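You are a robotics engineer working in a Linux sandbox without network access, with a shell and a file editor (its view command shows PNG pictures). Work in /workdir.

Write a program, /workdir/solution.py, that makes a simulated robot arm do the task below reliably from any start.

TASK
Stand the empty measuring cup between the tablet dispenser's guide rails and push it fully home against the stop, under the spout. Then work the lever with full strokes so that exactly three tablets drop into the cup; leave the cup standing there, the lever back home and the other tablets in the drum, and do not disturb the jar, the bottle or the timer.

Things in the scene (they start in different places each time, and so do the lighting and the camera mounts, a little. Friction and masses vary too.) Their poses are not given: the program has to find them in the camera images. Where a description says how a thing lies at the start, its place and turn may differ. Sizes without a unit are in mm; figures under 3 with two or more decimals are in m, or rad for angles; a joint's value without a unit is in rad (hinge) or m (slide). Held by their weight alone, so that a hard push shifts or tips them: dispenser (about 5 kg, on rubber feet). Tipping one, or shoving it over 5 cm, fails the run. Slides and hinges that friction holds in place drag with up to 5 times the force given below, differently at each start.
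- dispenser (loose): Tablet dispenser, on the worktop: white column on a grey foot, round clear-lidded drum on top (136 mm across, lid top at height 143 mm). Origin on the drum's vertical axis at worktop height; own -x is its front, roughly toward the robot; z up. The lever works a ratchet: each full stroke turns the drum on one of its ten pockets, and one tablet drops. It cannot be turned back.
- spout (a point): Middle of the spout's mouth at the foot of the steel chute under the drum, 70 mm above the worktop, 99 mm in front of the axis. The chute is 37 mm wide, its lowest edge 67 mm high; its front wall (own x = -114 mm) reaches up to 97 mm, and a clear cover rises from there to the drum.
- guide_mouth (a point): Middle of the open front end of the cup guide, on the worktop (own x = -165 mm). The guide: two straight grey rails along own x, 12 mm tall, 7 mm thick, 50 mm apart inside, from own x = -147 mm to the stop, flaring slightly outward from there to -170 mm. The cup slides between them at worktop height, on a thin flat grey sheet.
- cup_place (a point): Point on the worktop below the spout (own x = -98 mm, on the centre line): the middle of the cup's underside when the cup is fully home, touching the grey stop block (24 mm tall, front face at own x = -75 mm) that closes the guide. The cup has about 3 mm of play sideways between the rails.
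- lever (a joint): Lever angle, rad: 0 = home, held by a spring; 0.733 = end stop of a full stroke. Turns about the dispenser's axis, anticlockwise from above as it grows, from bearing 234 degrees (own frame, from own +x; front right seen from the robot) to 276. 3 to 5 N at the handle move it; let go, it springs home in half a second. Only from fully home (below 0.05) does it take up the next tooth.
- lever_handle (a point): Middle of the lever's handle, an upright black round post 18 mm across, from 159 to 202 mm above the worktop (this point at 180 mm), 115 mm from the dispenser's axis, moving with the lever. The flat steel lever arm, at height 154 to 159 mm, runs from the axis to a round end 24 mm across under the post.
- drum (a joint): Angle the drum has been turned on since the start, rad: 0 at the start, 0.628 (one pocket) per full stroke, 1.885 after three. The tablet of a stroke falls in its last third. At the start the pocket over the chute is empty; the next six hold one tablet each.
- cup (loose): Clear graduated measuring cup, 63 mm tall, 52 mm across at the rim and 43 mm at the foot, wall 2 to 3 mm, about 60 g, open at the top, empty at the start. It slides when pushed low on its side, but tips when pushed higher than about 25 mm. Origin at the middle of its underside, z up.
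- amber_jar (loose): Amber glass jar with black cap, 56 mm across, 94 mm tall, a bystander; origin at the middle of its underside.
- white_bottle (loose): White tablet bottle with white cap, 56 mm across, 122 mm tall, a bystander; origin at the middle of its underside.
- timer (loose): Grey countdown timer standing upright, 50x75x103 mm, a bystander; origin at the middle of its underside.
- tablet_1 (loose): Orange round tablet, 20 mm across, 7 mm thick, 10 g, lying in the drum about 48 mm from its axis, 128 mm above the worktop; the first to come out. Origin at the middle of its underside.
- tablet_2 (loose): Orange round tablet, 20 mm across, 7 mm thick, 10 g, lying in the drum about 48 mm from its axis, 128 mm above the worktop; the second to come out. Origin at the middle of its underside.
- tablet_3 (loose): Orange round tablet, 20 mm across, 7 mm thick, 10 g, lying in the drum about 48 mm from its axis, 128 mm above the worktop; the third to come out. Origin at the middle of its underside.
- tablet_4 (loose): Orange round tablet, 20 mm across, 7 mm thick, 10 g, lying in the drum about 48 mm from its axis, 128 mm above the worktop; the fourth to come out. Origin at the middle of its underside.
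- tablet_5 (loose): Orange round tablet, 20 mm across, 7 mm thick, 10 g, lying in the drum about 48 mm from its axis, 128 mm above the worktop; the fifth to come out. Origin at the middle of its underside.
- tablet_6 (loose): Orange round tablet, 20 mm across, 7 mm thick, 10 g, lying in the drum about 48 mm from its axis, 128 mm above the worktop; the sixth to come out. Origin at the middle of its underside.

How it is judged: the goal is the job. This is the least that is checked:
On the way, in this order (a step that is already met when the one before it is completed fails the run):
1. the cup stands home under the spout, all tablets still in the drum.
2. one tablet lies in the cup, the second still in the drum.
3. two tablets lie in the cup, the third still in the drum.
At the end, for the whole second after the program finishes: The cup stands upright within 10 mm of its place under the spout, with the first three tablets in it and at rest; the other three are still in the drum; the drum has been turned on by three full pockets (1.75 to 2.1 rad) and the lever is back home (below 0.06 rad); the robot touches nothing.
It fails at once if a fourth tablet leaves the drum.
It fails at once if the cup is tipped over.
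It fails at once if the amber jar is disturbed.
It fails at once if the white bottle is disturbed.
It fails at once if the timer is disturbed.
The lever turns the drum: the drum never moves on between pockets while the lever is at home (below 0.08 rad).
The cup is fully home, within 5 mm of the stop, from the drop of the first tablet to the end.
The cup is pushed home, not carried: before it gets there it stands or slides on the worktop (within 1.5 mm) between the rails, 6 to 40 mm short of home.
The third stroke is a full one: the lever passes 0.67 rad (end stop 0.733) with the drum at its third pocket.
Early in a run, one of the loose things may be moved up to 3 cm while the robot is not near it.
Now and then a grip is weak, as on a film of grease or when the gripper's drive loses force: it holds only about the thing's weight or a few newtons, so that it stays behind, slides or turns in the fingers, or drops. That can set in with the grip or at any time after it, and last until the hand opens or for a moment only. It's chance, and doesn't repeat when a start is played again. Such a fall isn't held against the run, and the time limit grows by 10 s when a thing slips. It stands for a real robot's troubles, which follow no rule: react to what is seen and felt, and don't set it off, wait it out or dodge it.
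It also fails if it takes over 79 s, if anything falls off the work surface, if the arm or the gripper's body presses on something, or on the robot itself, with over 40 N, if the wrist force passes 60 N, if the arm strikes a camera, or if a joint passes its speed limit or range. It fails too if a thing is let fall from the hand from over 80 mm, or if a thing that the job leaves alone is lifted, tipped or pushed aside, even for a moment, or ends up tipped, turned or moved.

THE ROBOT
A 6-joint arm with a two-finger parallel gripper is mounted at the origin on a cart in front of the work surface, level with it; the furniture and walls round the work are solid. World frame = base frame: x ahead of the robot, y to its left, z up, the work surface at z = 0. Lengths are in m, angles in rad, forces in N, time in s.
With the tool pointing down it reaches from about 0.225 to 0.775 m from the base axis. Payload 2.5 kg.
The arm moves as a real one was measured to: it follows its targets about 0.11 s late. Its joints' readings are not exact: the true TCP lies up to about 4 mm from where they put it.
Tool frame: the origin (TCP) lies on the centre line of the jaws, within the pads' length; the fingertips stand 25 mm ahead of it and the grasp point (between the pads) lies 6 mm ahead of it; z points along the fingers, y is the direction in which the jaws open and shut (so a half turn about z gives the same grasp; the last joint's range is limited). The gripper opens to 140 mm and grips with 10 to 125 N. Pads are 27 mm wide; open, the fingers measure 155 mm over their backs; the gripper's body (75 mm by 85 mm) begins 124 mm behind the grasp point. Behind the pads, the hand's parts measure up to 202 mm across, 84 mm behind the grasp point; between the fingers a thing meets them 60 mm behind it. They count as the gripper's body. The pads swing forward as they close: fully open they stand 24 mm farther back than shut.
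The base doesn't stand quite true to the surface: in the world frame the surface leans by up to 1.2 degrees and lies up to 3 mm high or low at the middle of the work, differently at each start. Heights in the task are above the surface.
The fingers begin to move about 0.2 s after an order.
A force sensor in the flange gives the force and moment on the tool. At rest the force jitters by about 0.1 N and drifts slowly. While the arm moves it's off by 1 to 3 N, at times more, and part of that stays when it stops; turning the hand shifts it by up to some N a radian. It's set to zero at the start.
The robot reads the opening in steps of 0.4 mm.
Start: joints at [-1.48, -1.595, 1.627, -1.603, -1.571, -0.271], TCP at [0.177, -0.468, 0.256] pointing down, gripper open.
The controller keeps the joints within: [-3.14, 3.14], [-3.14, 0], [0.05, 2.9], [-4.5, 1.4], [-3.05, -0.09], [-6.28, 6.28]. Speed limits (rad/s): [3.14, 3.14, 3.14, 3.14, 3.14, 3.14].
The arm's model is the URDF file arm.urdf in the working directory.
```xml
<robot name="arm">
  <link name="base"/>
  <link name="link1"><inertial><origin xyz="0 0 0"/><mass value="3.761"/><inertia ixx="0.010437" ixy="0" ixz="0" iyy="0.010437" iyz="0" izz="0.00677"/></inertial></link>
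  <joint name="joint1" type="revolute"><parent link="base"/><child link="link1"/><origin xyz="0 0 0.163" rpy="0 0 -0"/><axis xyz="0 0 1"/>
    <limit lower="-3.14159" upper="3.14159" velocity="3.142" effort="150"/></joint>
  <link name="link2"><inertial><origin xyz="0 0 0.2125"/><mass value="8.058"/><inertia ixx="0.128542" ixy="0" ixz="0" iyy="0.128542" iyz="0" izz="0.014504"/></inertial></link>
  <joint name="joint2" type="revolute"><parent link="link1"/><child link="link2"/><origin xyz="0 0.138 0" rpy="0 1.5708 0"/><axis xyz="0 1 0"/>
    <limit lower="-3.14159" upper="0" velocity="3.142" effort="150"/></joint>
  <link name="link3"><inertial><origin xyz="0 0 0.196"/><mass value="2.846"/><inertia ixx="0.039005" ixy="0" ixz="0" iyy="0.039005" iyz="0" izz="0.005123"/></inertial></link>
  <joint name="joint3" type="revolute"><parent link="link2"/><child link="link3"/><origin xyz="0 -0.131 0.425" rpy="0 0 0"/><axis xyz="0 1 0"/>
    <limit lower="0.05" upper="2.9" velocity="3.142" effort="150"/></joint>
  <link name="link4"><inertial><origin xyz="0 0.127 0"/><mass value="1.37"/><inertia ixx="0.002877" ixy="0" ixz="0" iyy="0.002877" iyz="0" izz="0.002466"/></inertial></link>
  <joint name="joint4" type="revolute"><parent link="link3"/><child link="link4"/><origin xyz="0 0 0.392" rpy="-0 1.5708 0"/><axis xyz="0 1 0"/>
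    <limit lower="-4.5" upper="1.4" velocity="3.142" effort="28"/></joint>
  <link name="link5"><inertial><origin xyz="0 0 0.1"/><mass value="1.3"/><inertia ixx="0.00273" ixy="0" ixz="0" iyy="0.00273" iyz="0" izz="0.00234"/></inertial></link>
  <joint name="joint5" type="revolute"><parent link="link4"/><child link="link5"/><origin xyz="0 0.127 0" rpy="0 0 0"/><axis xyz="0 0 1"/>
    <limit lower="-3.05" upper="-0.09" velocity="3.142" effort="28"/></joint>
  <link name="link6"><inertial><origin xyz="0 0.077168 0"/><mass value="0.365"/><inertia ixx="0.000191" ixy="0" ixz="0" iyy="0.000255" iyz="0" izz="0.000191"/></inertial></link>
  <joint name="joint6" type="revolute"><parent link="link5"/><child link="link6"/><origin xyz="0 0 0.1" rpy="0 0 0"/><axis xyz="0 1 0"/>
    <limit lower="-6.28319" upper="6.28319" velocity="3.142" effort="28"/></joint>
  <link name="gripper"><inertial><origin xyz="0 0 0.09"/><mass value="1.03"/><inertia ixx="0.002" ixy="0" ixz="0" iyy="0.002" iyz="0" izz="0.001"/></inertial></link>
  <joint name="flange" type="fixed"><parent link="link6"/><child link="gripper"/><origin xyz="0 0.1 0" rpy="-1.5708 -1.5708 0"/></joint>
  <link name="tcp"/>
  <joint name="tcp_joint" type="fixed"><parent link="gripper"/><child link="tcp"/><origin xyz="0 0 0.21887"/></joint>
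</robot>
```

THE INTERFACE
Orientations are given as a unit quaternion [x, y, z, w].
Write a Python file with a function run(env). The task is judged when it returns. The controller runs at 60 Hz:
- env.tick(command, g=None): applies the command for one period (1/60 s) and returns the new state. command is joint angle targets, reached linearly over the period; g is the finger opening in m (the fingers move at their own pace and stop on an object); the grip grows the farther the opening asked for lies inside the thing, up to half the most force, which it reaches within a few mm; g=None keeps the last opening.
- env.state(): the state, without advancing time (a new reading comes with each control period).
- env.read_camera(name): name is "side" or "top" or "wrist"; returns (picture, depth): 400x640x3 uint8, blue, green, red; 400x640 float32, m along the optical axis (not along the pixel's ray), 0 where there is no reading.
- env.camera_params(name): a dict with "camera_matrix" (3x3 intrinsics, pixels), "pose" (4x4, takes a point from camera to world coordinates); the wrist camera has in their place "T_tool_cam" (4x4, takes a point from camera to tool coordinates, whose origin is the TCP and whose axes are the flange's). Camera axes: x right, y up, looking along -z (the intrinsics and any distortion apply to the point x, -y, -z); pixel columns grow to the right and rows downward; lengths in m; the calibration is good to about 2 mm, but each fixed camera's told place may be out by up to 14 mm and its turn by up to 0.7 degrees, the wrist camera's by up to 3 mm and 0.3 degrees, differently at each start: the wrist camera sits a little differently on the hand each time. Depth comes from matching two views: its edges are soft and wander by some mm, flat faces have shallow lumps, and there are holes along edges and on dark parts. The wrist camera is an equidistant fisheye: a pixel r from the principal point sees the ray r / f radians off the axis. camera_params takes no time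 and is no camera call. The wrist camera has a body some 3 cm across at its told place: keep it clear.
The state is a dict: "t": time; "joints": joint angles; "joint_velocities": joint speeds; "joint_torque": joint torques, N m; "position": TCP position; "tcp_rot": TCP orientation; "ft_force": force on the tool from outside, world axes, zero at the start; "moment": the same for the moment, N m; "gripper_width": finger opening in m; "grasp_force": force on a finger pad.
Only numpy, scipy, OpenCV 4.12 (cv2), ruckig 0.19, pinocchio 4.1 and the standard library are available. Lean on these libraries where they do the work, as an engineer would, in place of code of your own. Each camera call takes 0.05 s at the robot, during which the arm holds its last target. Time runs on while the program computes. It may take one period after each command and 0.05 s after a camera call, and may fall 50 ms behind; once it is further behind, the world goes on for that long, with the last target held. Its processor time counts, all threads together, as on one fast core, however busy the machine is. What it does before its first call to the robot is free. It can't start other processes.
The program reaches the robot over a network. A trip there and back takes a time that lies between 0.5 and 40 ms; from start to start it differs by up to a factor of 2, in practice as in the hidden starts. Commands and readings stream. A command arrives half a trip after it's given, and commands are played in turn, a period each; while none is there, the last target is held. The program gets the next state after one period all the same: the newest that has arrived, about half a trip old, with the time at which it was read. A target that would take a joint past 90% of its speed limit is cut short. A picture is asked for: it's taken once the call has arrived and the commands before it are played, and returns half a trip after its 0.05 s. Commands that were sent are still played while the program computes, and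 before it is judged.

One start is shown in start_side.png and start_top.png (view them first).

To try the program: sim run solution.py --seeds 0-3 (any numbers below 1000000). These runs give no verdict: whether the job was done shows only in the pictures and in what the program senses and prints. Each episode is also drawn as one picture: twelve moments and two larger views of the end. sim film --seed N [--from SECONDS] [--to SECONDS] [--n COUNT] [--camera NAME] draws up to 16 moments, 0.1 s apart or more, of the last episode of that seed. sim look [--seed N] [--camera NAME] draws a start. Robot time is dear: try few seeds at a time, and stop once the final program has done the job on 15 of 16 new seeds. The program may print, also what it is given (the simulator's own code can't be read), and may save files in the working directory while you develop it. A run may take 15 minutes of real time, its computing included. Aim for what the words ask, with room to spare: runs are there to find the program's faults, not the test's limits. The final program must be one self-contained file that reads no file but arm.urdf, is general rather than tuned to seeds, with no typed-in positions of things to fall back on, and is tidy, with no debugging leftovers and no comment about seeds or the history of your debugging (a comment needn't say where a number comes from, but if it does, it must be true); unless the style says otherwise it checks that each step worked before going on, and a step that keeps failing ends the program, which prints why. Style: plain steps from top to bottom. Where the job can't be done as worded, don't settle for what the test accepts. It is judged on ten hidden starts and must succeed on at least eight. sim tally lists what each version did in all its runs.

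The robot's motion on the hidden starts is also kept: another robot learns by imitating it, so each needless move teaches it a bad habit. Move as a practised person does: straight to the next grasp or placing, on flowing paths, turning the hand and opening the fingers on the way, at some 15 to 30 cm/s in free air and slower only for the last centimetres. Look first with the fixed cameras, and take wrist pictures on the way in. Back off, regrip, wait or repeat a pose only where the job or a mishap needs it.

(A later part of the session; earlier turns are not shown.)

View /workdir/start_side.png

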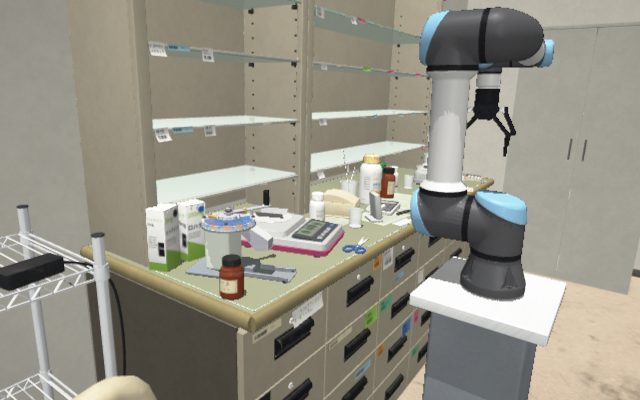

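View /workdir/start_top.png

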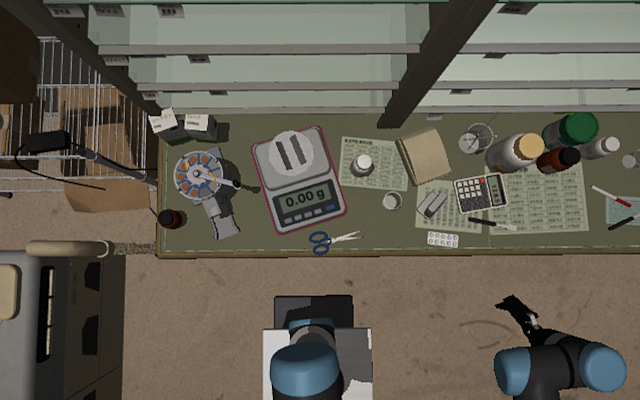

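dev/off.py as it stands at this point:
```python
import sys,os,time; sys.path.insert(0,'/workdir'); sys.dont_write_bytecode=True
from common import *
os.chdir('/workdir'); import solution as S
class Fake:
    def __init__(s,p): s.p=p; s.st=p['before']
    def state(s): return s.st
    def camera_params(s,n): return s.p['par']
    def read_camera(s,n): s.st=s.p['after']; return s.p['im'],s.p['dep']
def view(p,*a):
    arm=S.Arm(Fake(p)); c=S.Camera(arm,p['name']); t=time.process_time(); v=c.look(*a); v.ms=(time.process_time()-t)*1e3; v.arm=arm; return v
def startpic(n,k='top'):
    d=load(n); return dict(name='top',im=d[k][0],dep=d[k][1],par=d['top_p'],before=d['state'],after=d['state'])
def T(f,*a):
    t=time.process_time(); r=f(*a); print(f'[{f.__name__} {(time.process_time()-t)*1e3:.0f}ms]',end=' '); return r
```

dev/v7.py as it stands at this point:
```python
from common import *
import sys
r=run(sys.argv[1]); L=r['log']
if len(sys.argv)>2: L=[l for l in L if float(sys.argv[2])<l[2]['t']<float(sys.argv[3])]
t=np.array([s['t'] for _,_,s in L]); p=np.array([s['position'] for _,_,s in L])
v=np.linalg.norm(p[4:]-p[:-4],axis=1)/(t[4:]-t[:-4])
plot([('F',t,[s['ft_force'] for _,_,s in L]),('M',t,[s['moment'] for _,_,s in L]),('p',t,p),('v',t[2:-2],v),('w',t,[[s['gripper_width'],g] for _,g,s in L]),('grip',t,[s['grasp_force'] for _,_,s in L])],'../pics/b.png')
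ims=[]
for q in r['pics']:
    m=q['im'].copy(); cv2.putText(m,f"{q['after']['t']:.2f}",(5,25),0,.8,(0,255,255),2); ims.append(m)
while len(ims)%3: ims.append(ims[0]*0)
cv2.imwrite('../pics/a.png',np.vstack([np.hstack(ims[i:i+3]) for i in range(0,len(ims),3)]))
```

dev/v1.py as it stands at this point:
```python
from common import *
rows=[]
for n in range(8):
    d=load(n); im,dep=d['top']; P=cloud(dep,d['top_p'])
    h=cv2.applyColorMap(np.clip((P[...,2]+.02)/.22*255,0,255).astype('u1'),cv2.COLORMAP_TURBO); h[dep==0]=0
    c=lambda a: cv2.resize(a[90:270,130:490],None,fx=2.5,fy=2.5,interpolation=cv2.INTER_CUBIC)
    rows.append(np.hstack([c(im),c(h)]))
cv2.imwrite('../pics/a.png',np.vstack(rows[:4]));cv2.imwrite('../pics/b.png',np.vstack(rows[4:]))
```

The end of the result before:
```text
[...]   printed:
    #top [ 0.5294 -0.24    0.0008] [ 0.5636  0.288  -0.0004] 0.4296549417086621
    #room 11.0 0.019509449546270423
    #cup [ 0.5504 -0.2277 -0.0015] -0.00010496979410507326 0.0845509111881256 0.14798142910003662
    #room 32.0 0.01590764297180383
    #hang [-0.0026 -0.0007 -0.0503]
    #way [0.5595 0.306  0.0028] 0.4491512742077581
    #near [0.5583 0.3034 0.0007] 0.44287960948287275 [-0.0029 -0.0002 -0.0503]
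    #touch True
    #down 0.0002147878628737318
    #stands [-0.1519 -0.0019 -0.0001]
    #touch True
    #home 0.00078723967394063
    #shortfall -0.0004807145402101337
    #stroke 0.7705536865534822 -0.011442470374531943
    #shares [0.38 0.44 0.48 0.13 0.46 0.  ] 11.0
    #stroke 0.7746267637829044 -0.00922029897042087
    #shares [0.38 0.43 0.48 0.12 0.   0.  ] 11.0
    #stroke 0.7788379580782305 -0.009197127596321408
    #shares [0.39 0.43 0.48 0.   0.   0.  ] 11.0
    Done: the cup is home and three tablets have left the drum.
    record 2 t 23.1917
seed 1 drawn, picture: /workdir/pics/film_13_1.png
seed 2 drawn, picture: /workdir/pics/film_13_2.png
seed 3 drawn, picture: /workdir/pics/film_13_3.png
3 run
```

```bash
cd /workdir; ls data; sim film --seed 1 --from 2.2 --to 3.4 --n 12 --camera wrist; sim film --seed 1 --from 2.6 --to 3.4 --n 6 --camera side
```

View /workdir/pics/film_13_1.png

```text
run_0.pkl
run_1.pkl
run_2.pkl
run_3.pkl
start_0.pkl
start_1.pkl
start_2.pkl
start_3.pkl
start_4.pkl
start_5.pkl
start_6.pkl
start_7.pkl
picture: /workdir/pics/part_0_1.png
picture: /workdir/pics/part_1_1.png
```

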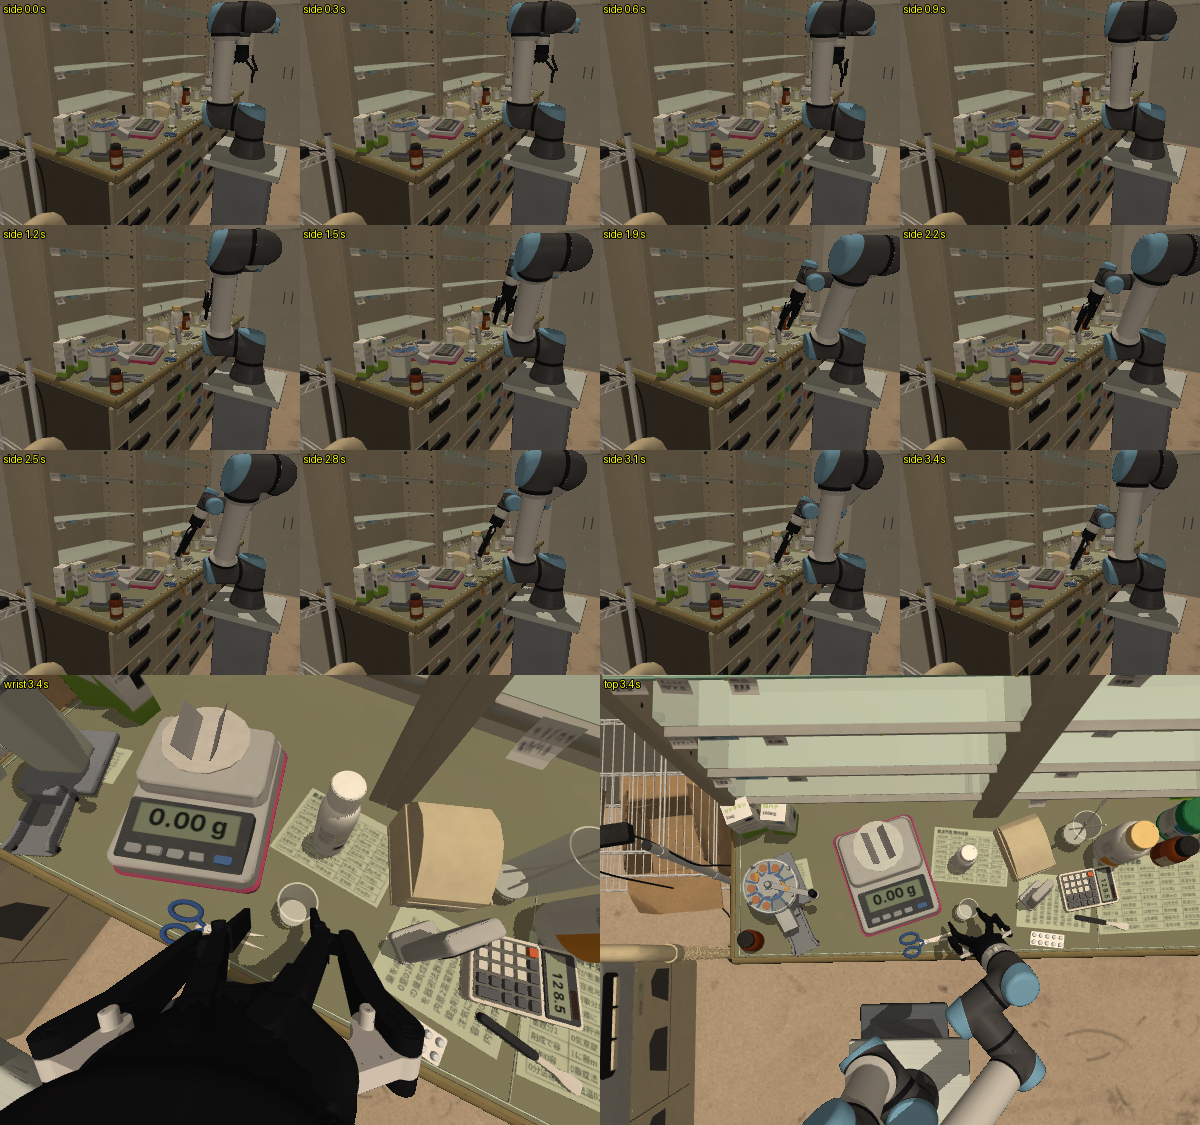

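```bash
cd /workdir; sim film --seed 1 --from 0.4 --to 3.4 --n 16 --camera top
```

View /workdir/pics/part_0_1.png

View /workdir/pics/part_2_1.png

```text
picture: /workdir/pics/part_2_1.png
```

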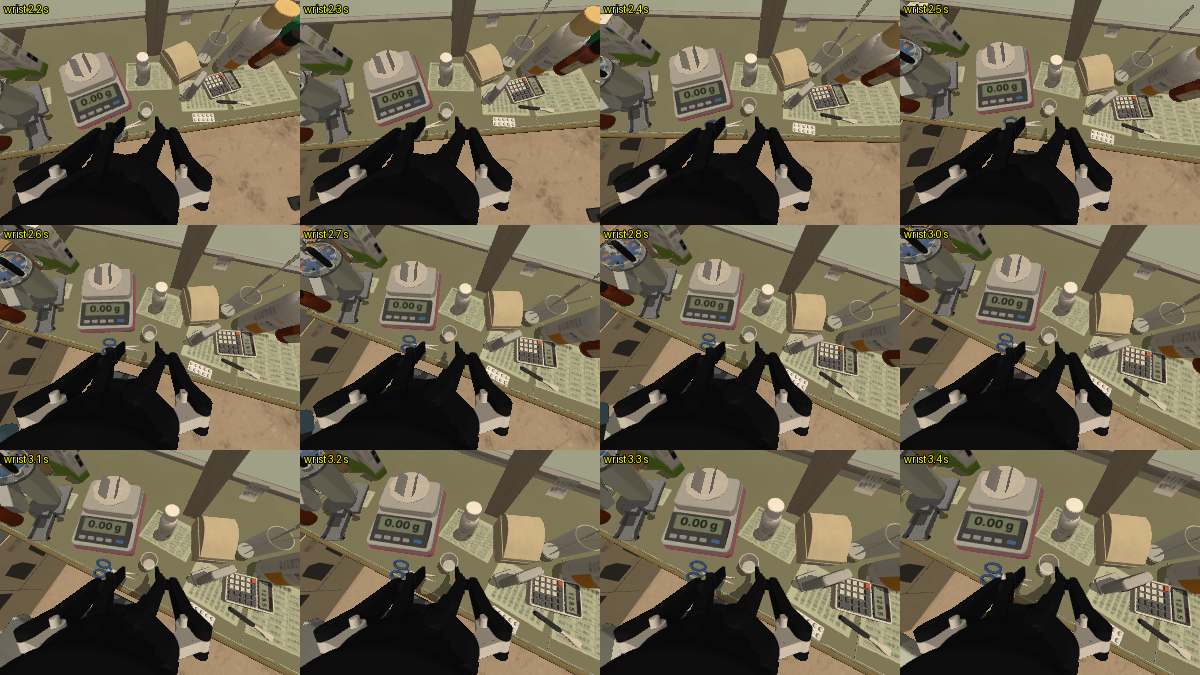

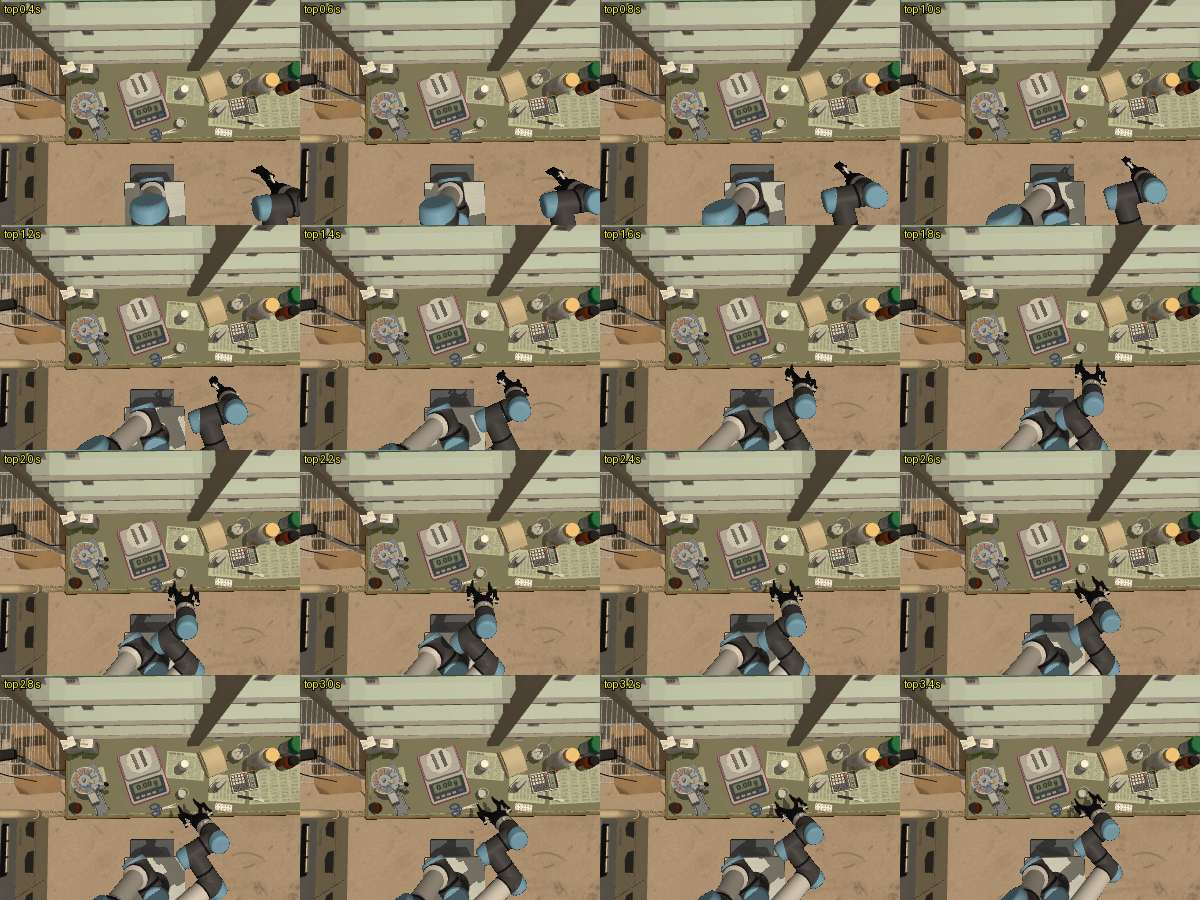

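```bash
cd /workdir; python3 - <<'E'
import cv2,numpy as np
m=cv2.imread('pics/part_2_1.png'); o=[]
for i in range(16):
    t=m[i//4*225:,i%4*300:][70:150,150:230]; t=cv2.resize(t,None,fx=5,fy=5,interpolation=cv2.INTER_CUBIC); cv2.drawMarker(t,(155,260),(0,0,255),0,14); cv2.putText(t,f'{.4+.2*i:.1f}',(5,20),0,.7,(0,255,255),2); o.append(t)
cv2.imwrite('pics/a.png',np.vstack([np.hstack(o[i:i+4]) for i in range(0,16,4)]))
E
```

View /workdir/pics/a.png

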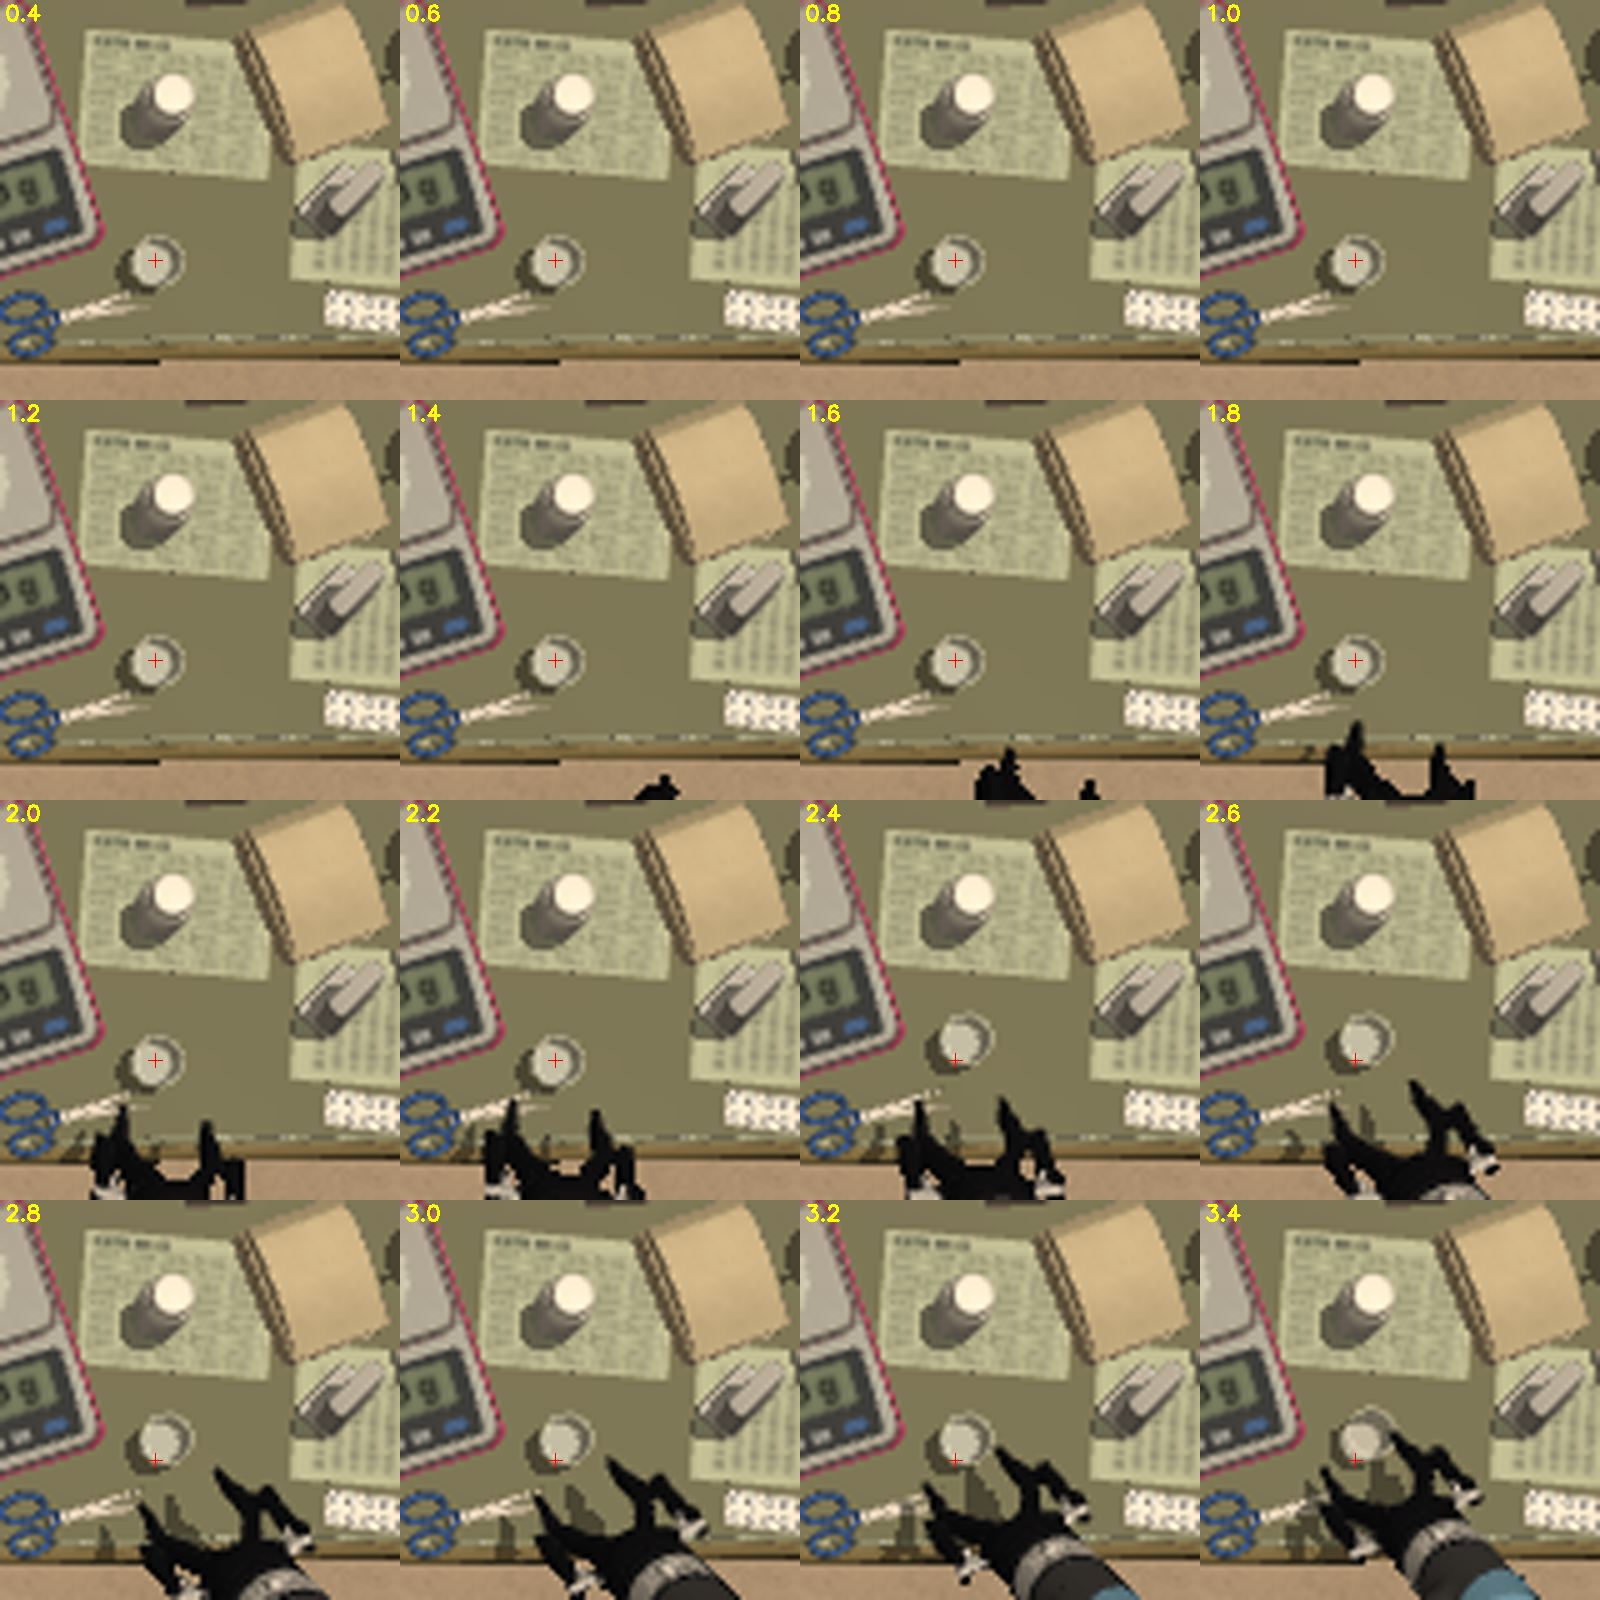

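```bash
cd /workdir/dev; cat > t5.py <<'E'
from off import *
def rect(v,d,z,x0=-.19,x1=-.09):
    g=np.mgrid[x1:x0:500j,.05:-.05:500j].reshape(2,-1).T
    rays=S.transform((v.carrier*v.camera.mount).inverse(),S.transform(d,np.c_[g,np.full(len(g),z)]))*[1,-1,-1]
    px=cv2.fisheye.projectPoints(rays[None],np.zeros(3),np.zeros(3),v.camera.matrix,np.zeros(4))[0].reshape(500,500,2).astype('f4')
    m=cv2.remap(v.picture,px,None,cv2.INTER_CUBIC); m=np.clip(m*1.4,0,255).astype('u1')
    for y in(-32,-25,25,32): cv2.line(m,(250-5*y,0),(250-5*y,500),(0,255,0))
    return m
o=[]
for n in sys.argv[1:]:
    P=run(n)['pics']; i=[k for k,p in enumerate(P) if p['after']['gripper_width']>.06 and p['after']['position'][1]>.1][0]
    c=P[i]['after']['position']+[.05,.02,0]
    v=view(P[i-1],c,.16); d=S.find_dispenser(v); w=view(P[i],c,.16)
    place=d.act(np.array([S.STAND_X,0,0])); cup=d.actInv(S.fit_cup(w,place,(.012,.035))); h=S.held_cup(v); print(cup,d.rotation.T@h)
    a=rect(v,d,.012);b=rect(w,d,.012);c=rect(w,d,.002); cv2.circle(c,(250,310),107,(0,0,255))
    x,y,z=S.own_points(w,d); m=np.zeros((500,500,3),'u1'); k=(z>.008)&(z<.035)&(abs(y)<.049)&(x>-.189)&(x<-.091)
    for X,Y,C in zip(x[k],y[k],turbo(z[k][:,None],0,.04,np.ones((k.sum(),1),bool))[:,0]): cv2.circle(m,(int(250-Y*5000),int((-.09-X)*5000)),1,C.tolist(),-1)
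    cv2.circle(m,(250,310),103,(255,255,255))
    for y in(-32,-25,25,32): cv2.line(m,(250-5*y,0),(250-5*y,500),(0,255,0))
    o.append(np.hstack([a,b,c,m]))
cv2.imwrite('/workdir/pics/a.png',np.vstack(o))
E
python3 t5.py 2 3; python3 v7.py 3 >/dev/null; python3 t5.py 2 3 >/dev/null
```

View /workdir/pics/a.png

View /workdir/pics/b.png

```text
[-0.1518 -0.0018 -0.0001] [-0.0036  0.0005 -0.0502]
[-0.152  -0.0008  0.    ] [ 0.0006 -0.0003 -0.05  ]
```

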